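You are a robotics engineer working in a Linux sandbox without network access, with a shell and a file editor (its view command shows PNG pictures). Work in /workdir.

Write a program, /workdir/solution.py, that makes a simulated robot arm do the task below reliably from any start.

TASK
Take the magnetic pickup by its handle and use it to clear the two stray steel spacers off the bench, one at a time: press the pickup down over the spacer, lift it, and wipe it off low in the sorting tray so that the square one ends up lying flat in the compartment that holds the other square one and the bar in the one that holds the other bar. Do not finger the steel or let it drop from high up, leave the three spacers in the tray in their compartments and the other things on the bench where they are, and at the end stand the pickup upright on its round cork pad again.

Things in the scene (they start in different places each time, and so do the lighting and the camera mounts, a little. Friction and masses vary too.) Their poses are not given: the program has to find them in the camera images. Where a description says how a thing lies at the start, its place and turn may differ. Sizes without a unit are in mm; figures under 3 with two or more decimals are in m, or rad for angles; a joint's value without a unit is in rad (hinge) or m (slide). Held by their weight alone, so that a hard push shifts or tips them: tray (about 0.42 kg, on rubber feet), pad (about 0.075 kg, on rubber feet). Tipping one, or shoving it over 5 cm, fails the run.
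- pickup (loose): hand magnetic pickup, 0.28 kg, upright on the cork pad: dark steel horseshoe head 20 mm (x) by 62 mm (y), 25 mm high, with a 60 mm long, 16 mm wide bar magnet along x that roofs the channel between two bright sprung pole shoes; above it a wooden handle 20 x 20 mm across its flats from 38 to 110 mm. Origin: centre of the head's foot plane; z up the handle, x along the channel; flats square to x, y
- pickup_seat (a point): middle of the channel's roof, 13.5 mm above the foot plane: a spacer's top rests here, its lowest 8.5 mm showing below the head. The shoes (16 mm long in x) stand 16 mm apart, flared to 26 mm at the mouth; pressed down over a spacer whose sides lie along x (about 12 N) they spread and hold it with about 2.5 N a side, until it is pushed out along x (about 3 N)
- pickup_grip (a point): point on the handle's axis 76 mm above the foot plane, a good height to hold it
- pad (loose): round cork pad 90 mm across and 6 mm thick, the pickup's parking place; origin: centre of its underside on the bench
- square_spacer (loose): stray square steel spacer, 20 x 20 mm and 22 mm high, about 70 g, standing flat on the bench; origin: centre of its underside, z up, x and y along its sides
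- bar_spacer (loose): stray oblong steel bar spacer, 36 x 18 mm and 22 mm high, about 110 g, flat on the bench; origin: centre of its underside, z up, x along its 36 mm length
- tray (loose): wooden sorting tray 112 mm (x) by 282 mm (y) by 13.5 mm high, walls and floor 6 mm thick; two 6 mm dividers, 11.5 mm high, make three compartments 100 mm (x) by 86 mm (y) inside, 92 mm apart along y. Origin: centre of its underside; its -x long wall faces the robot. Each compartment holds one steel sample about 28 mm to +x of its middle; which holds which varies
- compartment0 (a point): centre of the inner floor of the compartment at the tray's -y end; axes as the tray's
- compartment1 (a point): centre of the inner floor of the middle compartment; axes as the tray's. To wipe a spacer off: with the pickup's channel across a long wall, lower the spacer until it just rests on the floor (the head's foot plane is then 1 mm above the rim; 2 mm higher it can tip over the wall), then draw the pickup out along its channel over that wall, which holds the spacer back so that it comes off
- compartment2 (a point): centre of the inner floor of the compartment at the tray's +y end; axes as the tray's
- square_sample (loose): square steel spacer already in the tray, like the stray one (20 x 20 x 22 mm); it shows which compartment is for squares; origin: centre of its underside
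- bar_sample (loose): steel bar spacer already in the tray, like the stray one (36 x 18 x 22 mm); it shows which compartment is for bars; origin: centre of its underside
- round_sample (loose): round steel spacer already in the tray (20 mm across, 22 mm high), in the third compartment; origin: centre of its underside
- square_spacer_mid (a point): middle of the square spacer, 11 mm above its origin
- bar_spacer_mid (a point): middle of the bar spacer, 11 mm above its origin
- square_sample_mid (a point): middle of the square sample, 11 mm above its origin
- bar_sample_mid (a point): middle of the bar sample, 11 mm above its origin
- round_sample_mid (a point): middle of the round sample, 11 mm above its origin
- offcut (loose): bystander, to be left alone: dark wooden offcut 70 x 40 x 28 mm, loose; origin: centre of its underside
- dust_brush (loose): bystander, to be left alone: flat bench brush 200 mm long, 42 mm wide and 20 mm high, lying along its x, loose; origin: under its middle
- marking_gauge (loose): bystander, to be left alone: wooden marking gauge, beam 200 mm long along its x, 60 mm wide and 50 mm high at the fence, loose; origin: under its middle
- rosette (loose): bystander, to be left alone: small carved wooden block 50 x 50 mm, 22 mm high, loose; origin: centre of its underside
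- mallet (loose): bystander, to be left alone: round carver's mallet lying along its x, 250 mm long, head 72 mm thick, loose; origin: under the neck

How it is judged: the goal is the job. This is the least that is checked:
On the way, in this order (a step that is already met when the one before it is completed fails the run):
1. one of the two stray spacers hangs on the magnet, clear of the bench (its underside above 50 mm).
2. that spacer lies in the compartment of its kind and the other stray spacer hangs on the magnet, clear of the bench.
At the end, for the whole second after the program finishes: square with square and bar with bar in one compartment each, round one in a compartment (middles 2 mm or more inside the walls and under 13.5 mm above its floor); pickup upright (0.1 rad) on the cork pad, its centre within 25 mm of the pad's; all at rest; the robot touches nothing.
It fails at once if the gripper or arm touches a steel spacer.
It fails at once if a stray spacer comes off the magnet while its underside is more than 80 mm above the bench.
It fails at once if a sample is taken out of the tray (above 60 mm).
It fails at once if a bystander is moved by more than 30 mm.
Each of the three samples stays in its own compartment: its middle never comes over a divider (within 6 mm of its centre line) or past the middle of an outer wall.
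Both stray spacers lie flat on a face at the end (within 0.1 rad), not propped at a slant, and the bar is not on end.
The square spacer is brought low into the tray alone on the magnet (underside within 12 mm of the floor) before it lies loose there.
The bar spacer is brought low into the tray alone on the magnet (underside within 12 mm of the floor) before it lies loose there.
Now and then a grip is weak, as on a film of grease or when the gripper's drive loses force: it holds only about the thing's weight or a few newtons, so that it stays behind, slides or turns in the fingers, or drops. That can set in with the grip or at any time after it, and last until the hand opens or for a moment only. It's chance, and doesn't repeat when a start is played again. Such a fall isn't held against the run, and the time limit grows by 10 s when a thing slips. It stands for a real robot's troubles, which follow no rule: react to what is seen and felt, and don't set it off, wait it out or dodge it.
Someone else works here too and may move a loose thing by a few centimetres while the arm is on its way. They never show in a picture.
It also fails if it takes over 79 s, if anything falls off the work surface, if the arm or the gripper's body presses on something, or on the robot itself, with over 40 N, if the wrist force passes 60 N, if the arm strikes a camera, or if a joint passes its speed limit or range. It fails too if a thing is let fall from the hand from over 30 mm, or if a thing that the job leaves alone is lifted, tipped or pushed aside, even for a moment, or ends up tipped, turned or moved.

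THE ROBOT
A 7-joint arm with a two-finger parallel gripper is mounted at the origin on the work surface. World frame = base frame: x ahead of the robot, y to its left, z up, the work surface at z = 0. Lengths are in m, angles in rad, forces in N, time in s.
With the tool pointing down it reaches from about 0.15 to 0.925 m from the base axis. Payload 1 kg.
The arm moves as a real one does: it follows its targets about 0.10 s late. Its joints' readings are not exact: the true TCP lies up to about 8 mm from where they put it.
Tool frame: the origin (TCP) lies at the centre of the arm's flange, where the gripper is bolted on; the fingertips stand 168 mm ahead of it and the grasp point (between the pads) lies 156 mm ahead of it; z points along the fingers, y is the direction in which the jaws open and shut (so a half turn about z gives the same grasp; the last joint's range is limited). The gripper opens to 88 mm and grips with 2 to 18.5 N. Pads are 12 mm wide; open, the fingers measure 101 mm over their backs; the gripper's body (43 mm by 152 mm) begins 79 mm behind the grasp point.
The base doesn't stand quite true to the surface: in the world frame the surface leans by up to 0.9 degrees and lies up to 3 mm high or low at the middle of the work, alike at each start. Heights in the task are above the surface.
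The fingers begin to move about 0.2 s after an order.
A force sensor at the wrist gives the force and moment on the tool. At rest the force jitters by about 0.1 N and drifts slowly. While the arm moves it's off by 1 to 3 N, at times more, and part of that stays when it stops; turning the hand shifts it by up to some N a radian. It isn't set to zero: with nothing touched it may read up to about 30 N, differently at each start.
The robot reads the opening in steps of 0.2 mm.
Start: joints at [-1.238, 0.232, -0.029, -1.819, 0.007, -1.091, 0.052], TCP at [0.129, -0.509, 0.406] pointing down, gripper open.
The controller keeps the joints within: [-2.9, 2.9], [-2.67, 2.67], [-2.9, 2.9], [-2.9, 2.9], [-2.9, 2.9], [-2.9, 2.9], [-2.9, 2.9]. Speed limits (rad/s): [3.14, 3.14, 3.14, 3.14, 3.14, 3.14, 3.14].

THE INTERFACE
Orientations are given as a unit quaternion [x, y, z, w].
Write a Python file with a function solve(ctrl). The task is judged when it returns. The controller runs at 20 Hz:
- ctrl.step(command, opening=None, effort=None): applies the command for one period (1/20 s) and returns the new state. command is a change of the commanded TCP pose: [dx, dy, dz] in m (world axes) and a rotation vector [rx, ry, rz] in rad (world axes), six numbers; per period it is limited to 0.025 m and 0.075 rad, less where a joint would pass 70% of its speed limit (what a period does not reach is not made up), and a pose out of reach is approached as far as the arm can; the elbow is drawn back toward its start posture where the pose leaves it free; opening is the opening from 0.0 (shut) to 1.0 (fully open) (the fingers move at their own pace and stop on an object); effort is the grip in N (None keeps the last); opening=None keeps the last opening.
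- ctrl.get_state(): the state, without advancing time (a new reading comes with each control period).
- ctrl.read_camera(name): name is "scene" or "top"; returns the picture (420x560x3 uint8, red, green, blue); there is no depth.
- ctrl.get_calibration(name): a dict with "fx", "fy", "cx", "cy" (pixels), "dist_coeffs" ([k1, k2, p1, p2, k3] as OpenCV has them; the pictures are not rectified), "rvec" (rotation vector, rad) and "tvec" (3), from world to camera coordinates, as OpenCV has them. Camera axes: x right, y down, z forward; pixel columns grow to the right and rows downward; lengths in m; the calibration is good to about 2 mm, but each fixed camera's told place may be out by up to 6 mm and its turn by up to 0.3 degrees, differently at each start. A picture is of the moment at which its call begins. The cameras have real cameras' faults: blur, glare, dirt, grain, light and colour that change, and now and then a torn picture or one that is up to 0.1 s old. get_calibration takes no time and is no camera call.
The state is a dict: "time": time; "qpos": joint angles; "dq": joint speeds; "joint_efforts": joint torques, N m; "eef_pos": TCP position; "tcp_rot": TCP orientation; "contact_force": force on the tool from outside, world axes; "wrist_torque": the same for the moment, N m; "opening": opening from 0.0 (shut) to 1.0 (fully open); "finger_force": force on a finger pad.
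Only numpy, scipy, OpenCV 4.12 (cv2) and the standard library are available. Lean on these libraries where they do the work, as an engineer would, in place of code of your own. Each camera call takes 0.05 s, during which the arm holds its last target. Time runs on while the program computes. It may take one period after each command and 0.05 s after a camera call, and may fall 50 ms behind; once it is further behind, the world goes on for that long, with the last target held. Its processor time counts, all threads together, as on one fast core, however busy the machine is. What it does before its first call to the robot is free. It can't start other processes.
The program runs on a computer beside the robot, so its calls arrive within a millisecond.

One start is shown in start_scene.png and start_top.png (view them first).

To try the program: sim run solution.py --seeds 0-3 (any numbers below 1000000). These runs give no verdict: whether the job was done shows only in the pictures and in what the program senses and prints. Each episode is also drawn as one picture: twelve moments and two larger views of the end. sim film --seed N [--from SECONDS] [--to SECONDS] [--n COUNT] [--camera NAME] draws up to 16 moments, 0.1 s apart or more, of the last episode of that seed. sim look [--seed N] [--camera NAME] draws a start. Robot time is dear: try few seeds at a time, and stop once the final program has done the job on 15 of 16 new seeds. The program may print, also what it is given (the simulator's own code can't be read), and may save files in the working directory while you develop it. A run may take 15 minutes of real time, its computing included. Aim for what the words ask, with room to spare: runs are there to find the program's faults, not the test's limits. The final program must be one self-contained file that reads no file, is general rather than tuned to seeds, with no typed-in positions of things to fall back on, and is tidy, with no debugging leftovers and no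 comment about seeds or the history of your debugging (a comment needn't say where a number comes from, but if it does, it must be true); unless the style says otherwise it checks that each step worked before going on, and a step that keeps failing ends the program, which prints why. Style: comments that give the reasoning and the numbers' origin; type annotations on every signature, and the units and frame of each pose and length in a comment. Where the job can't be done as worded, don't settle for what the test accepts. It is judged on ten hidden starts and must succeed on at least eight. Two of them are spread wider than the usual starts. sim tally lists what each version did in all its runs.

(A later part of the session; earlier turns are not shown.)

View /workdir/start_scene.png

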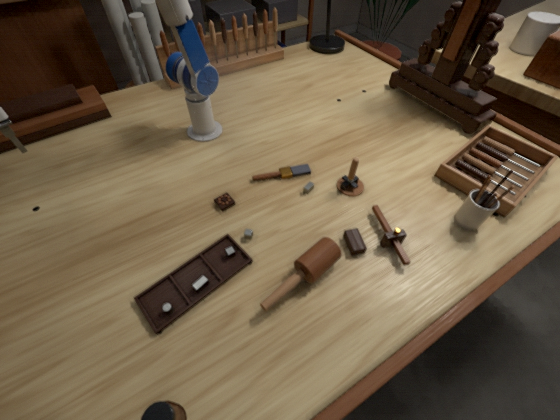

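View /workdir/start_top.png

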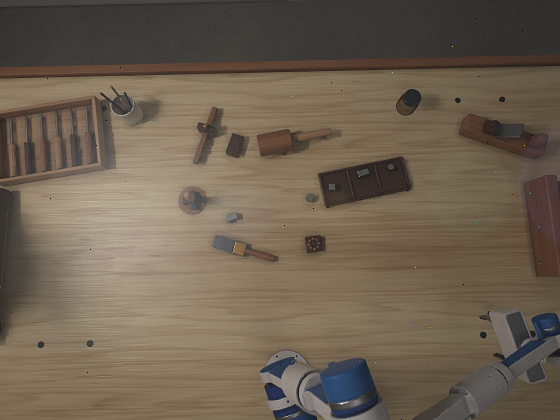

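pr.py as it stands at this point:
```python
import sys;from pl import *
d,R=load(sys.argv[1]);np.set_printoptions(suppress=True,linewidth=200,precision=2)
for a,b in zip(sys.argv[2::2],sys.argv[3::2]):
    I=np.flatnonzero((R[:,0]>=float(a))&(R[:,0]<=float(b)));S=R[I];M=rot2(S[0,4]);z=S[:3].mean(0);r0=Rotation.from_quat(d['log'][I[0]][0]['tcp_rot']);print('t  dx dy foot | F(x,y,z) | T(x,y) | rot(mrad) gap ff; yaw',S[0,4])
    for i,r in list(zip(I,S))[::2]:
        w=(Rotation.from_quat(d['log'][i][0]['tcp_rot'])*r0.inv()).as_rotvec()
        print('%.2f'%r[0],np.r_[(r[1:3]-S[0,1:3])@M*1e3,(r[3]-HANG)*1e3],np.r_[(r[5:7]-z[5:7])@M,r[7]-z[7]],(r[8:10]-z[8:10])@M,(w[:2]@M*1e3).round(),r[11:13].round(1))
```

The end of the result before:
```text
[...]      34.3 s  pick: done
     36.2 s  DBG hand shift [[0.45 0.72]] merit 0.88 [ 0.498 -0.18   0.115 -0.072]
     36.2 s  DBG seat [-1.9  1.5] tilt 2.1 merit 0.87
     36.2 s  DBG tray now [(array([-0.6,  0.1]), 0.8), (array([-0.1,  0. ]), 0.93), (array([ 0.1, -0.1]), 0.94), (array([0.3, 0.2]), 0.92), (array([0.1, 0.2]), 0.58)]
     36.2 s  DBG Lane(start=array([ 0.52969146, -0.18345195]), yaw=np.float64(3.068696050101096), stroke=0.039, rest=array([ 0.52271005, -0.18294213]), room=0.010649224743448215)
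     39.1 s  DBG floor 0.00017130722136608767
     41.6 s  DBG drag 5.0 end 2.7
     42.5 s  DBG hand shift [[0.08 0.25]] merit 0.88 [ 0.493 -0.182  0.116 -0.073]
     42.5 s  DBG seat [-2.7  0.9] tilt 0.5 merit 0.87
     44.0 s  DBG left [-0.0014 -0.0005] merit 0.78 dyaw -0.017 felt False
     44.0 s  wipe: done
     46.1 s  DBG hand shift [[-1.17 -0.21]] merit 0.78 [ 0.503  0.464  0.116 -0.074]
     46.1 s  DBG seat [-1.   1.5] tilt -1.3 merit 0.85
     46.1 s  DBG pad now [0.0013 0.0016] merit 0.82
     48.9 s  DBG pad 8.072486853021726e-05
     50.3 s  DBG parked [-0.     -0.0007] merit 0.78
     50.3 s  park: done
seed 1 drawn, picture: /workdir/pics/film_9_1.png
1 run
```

View /workdir/pics/film_9_1.png

```bash
cd /workdir; python3 pl.py 30484 6; python3 pr.py 30484 12.8 14.9 21.2 23.8 30 31.9 39 42
```

View /workdir/pics/pl.png

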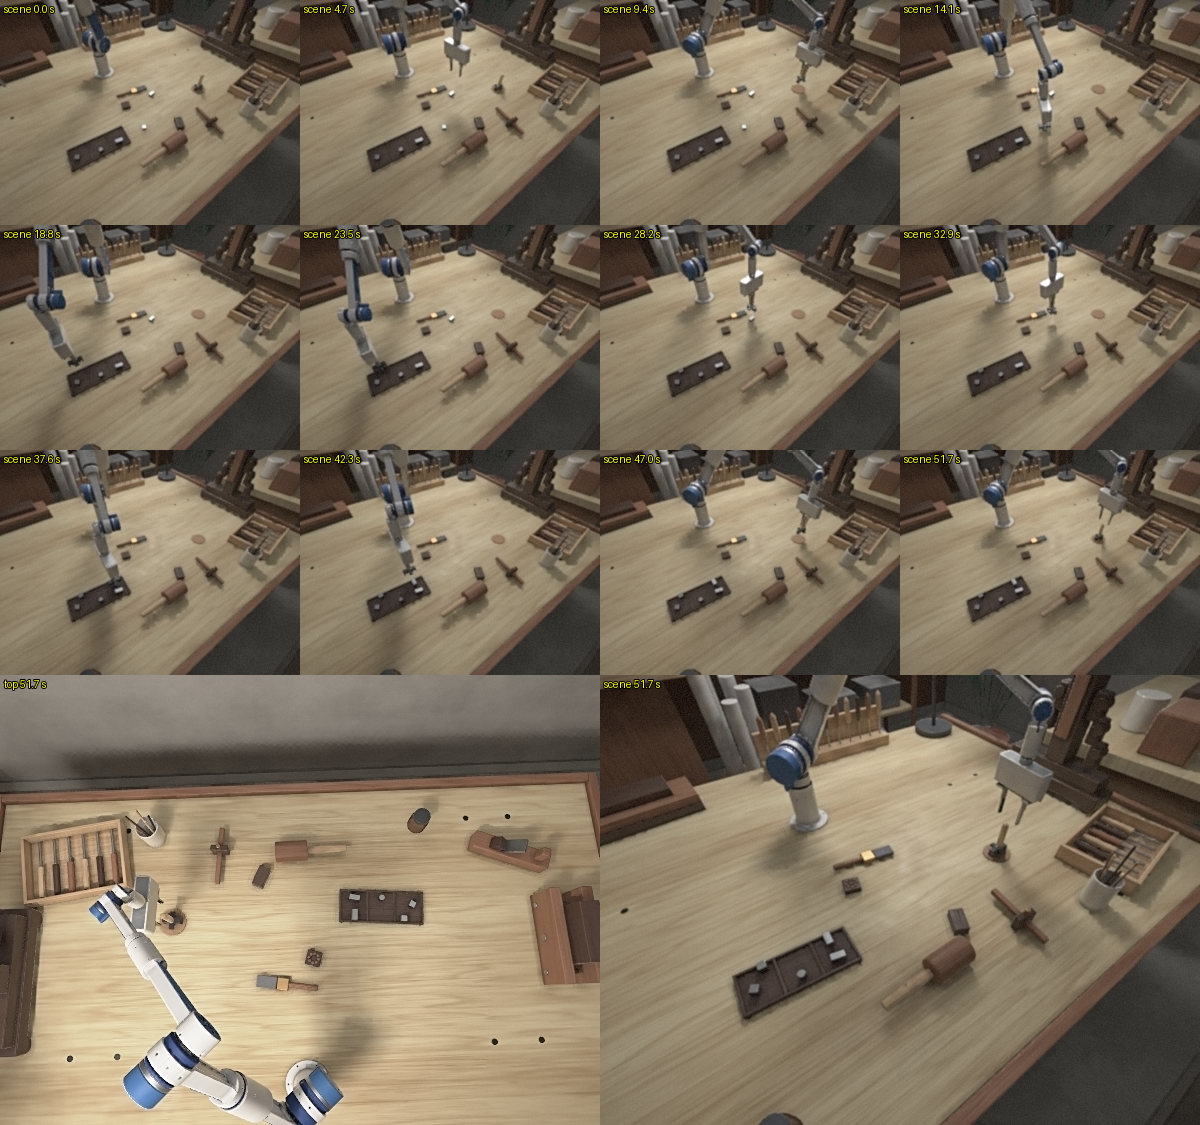

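```text
t  dx dy foot | F(x,y,z) | T(x,y) | rot(mrad) gap ff; yaw -3.5700824797202753
12.81 [ 0.    0.   24.86] [ 0.2  -0.04  0.07] [-0. -0.] [0. 0.] [19.9 18.4]
12.91 [-0.57 -0.24 24.44] [-0.29 -0.04 -0.13] [-0.    0.01] [-1.  1.] [19.9 18.4]
13.01 [-0.54 -0.17 23.51] [-0.38  0.63  0.32] [-0.    0.01] [-1.  2.] [19.9 18.4]
13.11 [ 0.41  0.29 22.21] [ 0.09 -0.24  0.17] [0.01 0.  ] [-0.  1.] [19.9 18.4]
13.21 [ 1.01  0.57 21.03] [-0.04  0.18  0.5 ] [ 0.02 -0.  ] [-0.  0.] [19.9 18.4]
13.31 [ 0.88  0.5  19.95] [-0.35 -0.27  0.04] [-0. -0.] [-0.  0.] [19.9 18.4]
13.41 [ 0.72  0.56 18.89] [-0.09  0.76  0.3 ] [ 0.1  -0.02] [ 0. -0.] [19.9 18.4]
13.51 [ 0.3   0.78 17.96] [0.09 0.66 1.34] [ 0.19 -0.02] [ 1. -0.] [19.9 18.4]
13.61 [-0.12  0.77 17.11] [-0.26  1.34  1.68] [ 0.3  -0.04] [1. 1.] [19.9 18.4]
13.71 [-0.26  0.62 16.11] [-0.15  1.57  1.92] [0.37 0.02] [1. 1.] [19.9 18.4]
13.81 [-0.15  0.21 15.15] [-0.48  1.84  3.59] [ 0.45 -0.  ] [0. 2.] [19.9 18.4]
13.91 [-0.07 -0.23 14.19] [-0.54  1.81  4.4 ] [0.43 0.07] [-0.  2.] [19.9 18.4]
14.01 [ 0.11 -0.67 13.12] [-0.84  1.55  5.59] [0.35 0.1 ] [-1.  3.] [19.9 18.4]
14.11 [ 0.25 -0.98 12.15] [-0.41  0.99  9.18] [0.26 0.06] [-1.  3.] [19.9 18.4]
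14.21 [ 1.58 -0.6   9.64] [-1.38  0.54  2.46] [0.11 0.27] [-1.  1.] [19.9 18.4]
14.31 [ 1.88 -0.    8.41] [-0.14 -0.33  7.77] [-0.05  0.07] [-1. -0.] [19.9 18.4]
14.41 [1.64 0.03 8.38] [ 2.26 -0.24 11.  ] [-0.03 -0.41] [-1. -1.] [19.9 18.4]
14.51 [1.46 0.01 8.35] [ 3.82 -0.28 13.08] [ 0.01 -0.8 ] [-1. -2.] [19.9 18.5]
14.61 [1.32 0.01 8.36] [ 4.55 -0.13 13.68] [ 0.01 -0.97] [-1. -2.] [19.9 18.5]
14.71 [1.27 0.11 8.44] [ 3.51 -0.45  9.76] [-0.04 -0.78] [-1. -3.] [19.9 18.5]
14.81 [1.27 0.21 8.48] [ 2.18 -0.61  5.35] [-0.14 -0.52] [-1. -5.] [19.9 18.5]
t  dx dy foot | F(x,y,z) | T(x,y) | rot(mrad) gap ff; yaw -3.21473466219638
21.20 [ 0.    0.   14.72] [ 0.09 -0.23  0.29] [-0.02 -0.02] [0. 0.] [19.9 18.5]
21.30 [-0.17  0.03 14.73] [ 0.03  0.14 -0.23] [0.03 0.02] [0. 0.] [19.9 18.4]
21.40 [-0.16 -0.02 14.72] [-0.15  0.26 -0.67] [0.1  0.06] [0. 0.] [19.9 18.4]
21.50 [-0.13 -0.02 14.72] [0.13 0.46 0.07] [0.1  0.06] [0. 0.] [19.9 18.4]
21.60 [ 0.04 -0.27 14.72] [-1.13  1.46 -2.15] [0.29 0.32] [1. 1.] [19.9 18.4]
21.70 [ 1.06 -1.02 14.76] [-2.08  1.39 -2.85] [0.28 0.54] [1. 2.] [19.9 18.4]
21.80 [ 3.43 -2.11 14.75] [-2.21  0.81 -3.13] [0.23 0.5 ] [-0.  1.] [19.9 18.4]
21.90 [ 5.82 -2.16 14.8 ] [-1.38  1.11 -3.5 ] [0.19 0.46] [-1.  0.] [19.9 18.4]
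22.00 [ 7.99 -0.86 14.81] [-1.62  1.03 -4.29] [0.19 0.43] [-1. -0.] [19.9 18.4]
22.10 [ 9.76  0.52 14.85] [-1.81  0.71 -4.02] [0.22 0.42] [-0. -0.] [19.9 18.4]
22.20 [10.47  0.73 15.04] [-2.79  1.07 -4.08] [0.21 0.67] [0. 1.] [19.9 18.4]
22.30 [11.11  0.43 15.51] [-3.81  1.39 -3.33] [0.32 0.86] [1. 3.] [19.9 18.4]
22.40 [12.34  0.09 15.97] [-4.51  1.14 -2.  ] [0.32 1.14] [2. 5.] [19.9 18.4]
22.50 [14.21 -0.23 16.16] [-5.23  1.65 -0.26] [0.31 1.31] [3. 7.] [19.9 18.4]
22.60 [17.03 -0.46 15.66] [-6.35  0.85  1.61] [0.31 1.54] [3. 7.] [19.9 18.5]
22.70 [20.12 -0.49 14.86] [-6.59  1.86  2.49] [0.3  1.63] [3. 7.] [19.9 18.5]
22.80 [21.83 -0.46 14.59] [-7.25  1.07  3.3 ] [0.3 1.8] [3. 7.] [19.9 18.6]
22.90 [23.31 -0.43 14.57] [-7.65  1.15  3.25] [0.31 1.78] [3. 8.] [19.9 18.6]
23.00 [25.09 -0.47 14.56] [-7.02  1.19  3.17] [0.31 1.76] [3. 7.] [19.9 18.6]
23.10 [27.08 -0.46 14.56] [-6.68  1.01  2.29] [0.32 1.74] [3. 7.] [19.9 18.6]
23.20 [29.98 -0.34 14.38] [-5.51  0.91  4.32] [0.24 1.23] [2. 5.] [19.9 18.5]
23.30 [32.38 -0.31 14.37] [-5.16  0.77  4.44] [0.23 1.36] [2. 3.] [19.9 18.6]
23.40 [32.81 -0.3  14.36] [-5.07  1.1   3.91] [0.23 1.33] [2. 3.] [19.9 18.5]
23.50 [32.99 -0.36 14.42] [-4.43  1.41  2.52] [0.29 1.2 ] [1. 2.] [19.9 18.5]
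23.60 [35.21 -1.17 14.85] [-2.22  1.58 -3.09] [0.25 0.52] [-3. -5.] [19.9 18.5]
23.70 [37.87 -2.33 21.01] [-1.28  0.42 -4.65] [0.18 0.38] [ -6. -13.] [19.9 18.5]
23.80 [35.37 -1.07 36.48] [-1.99  1.8  -3.55] [0.2  0.43] [-4. -8.] [19.9 18.5]
t  dx dy foot | F(x,y,z) | T(x,y) | rot(mrad) gap ff; yaw -1.3332781903054425
30.02 [ 0.    0.   22.99] [ 0.16 -0.07 -0.14] [-0. -0.] [0. 0.] [19.9 18.5]
30.12 [ 0.03 -0.07 22.18] [-0.23 -0.01 -0.01] [0. 0.] [1. 0.] [19.9 18.5]
30.23 [ 0.01 -0.2  21.3 ] [-0.15  0.3  -0.28] [0.01 0.  ] [1. 0.] [19.9 18.5]
30.32 [ 0.1  -1.04 20.13] [-0.23  0.1  -0.37] [-0.  0.] [0. 0.] [19.9 18.5]
30.43 [ 0.27 -1.7  18.97] [ 0.05  0.69 -0.33] [-0.01 -0.01] [-0. -0.] [19.9 18.5]
30.52 [ 0.32 -1.93 17.75] [-0.08  0.25 -0.26] [ 0.01 -0.  ] [-1. -0.] [19.9 18.5]
30.62 [ 0.38 -2.34 16.32] [ 0.08 -0.14  0.38] [-0.07 -0.  ] [-3. -0.] [19.9 18.5]
30.73 [ 0.35 -2.35 15.05] [-0.38 -2.07  2.69] [-0.51 -0.  ] [-5. -1.] [19.9 18.5]
30.82 [ 0.27 -1.31 13.95] [ 0.23 -2.32  3.11] [-0.58 -0.05] [-4. -1.] [19.9 18.5]
30.93 [ 0.08  0.47 13.07] [ 0.54 -1.76  3.08] [-0.48 -0.08] [-2. -1.] [19.9 18.5]
31.02 [-0.09  0.96 12.04] [ 0.48 -2.37  3.51] [-0.52 -0.1 ] [-1. -0.] [19.9 18.5]
31.12 [-0.31  1.64 11.27] [ 0.54 -1.13  1.69] [-0.27 -0.11] [2. 0.] [19.9 18.5]
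31.23 [-0.36  0.77 10.15] [ 0.08 -0.5   2.32] [-0.11 -0.05] [2. 0.] [19.9 18.5]
31.32 [-0.33 -0.1   9.33] [-0.31 -0.33  2.09] [-0.01  0.03] [3. 1.] [19.9 18.5]
31.43 [-0.2  -1.1   8.28] [-0.36  0.22  2.72] [0.07 0.09] [3. 1.] [19.9 18.5]
31.52 [-0.17 -1.13  8.06] [-1.47 -0.74 13.  ] [-0.15  0.23] [4. 1.] [19.9 18.5]
31.62 [-0.16 -1.08  8.05] [-1.56 -1.41 13.64] [-0.26  0.27] [4. 1.] [19.9 18.5]
31.73 [-0.14 -1.1   8.07] [-1.59 -1.16  9.85] [-0.17  0.29] [4. 1.] [19.9 18.5]
31.82 [ 0.   -1.55  8.16] [-1.25  1.06  1.  ] [0.26 0.19] [3. 1.] [19.9 18.5]
t  dx dy foot | F(x,y,z) | T(x,y) | rot(mrad) gap ff; yaw -0.07288854129495714
39.02 [ 0.    0.   14.61] [-1.05  0.37  1.89] [0.08 0.21] [0. 0.] [19.9 18.5]
39.12 [-0.21  0.15 14.66] [ 0.98 -0.3  -1.71] [-0.08 -0.2 ] [-0. -1.] [19.9 18.5]
39.22 [-1.29  0.49 14.68] [ 0.55 -0.09 -1.78] [-0.05 -0.18] [ 0. -0.] [19.9 18.5]
39.32 [-2.13  0.62 14.68] [ 0.77 -0.2  -2.47] [-0.04 -0.17] [0. 0.] [19.9 18.5]
39.42 [-3.36  0.63 14.69] [ 0.34 -0.21 -2.6 ] [-0.01 -0.15] [1. 1.] [19.9 18.5]
39.52 [-5.01  0.48 14.71] [ 0.49 -0.33 -2.58] [ 0.01 -0.1 ] [1. 2.] [19.9 18.5]
39.62 [-6.26  0.26 14.73] [ 0.94 -0.4  -2.99] [-0.01 -0.1 ] [1. 3.] [19.9 18.5]
39.72 [-7.17  0.12 14.79] [ 1.27  0.04 -3.48] [-0.02 -0.31] [1. 1.] [19.9 18.5]
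39.82 [-7.71  0.09 15.3 ] [ 2.   -0.07 -2.9 ] [-0.03 -0.49] [ 0. -1.] [19.9 18.5]
39.92 [-9.08  0.18 15.73] [ 2.89 -0.51 -1.87] [-0.01 -0.62] [-0. -3.] [19.9 18.5]
40.02 [-12.43   0.28  15.23] [ 2.91 -0.46 -2.67] [-0.03 -0.6 ] [-0. -2.] [19.9 18.5]
40.12 [-15.34   0.21  14.64] [ 3.06  0.06 -0.4 ] [-0.01 -0.79] [-0. -2.] [19.9 18.5]
40.22 [-16.96   0.2   14.62] [ 3.55  0.27 -0.3 ] [-0.01 -0.79] [-0. -2.] [19.9 18.5]
40.32 [-18.44   0.2   14.61] [ 3.93 -0.18  0.37] [-0.01 -0.88] [-0. -2.] [19.9 18.5]
40.42 [-20.13   0.21  14.6 ] [ 4.36 -0.04  1.08] [-0.01 -0.94] [-0. -2.] [19.9 18.5]
40.52 [-22.05   0.26  14.56] [ 4.55 -0.07  0.98] [-0.02 -1.01] [-0. -2.] [19.9 18.5]
40.62 [-23.99   0.28  14.54] [ 4.92 -0.24  1.54] [-0.01 -1.05] [-0. -1.] [19.9 18.5]
40.72 [-25.85   0.27  14.55] [ 5.05 -0.16  1.83] [-0.03 -1.11] [-0. -1.] [19.9 18.5]
40.82 [-27.63   0.28  14.53] [ 5.12 -0.13  2.55] [-0.01 -1.14] [-0. -1.] [19.9 18.5]
40.92 [-29.39   0.31  14.52] [5.41 0.01 2.81] [-0.02 -1.19] [ 0. -1.] [19.9 18.5]
41.02 [-31.18   0.31  14.53] [5.08 0.09 3.01] [-0.03 -1.22] [ 0. -0.] [19.9 18.5]
41.12 [-33.01   0.33  14.51] [ 5.65 -0.07  3.23] [-0.02 -1.24] [0. 0.] [19.9 18.5]
41.22 [-34.85   0.31  14.51] [ 5.66 -0.38  2.84] [-0.01 -1.25] [0. 0.] [19.9 18.5]
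41.32 [-37.34   0.16  14.51] [3.51 0.2  4.93] [ 0.02 -0.92] [0. 2.] [19.9 18.5]
41.42 [-39.1    0.1   14.51] [ 3.13 -0.34  4.87] [-0.02 -0.9 ] [0. 2.] [19.9 18.5]
41.52 [-39.96   0.14  14.51] [ 3.3  -0.42  4.65] [-0.05 -0.88] [0. 3.] [19.9 18.5]
41.62 [-39.96   0.2   14.53] [ 3.38 -0.62  3.72] [-0.12 -0.89] [0. 3.] [19.9 18.5]
41.72 [-40.49   0.36  14.61] [ 2.5  -0.62  1.65] [-0.14 -0.66] [1. 4.] [19.9 18.5]
41.82 [-44.67   1.51  17.64] [-0.26 -0.53 -2.84] [-0.02 -0.01] [ 4. 14.] [19.9 18.5]
41.92 [-45.03   1.53  29.26] [-0.43 -0.06 -1.93] [-0.01 -0.  ] [ 3. 14.] [19.9 18.5]
```

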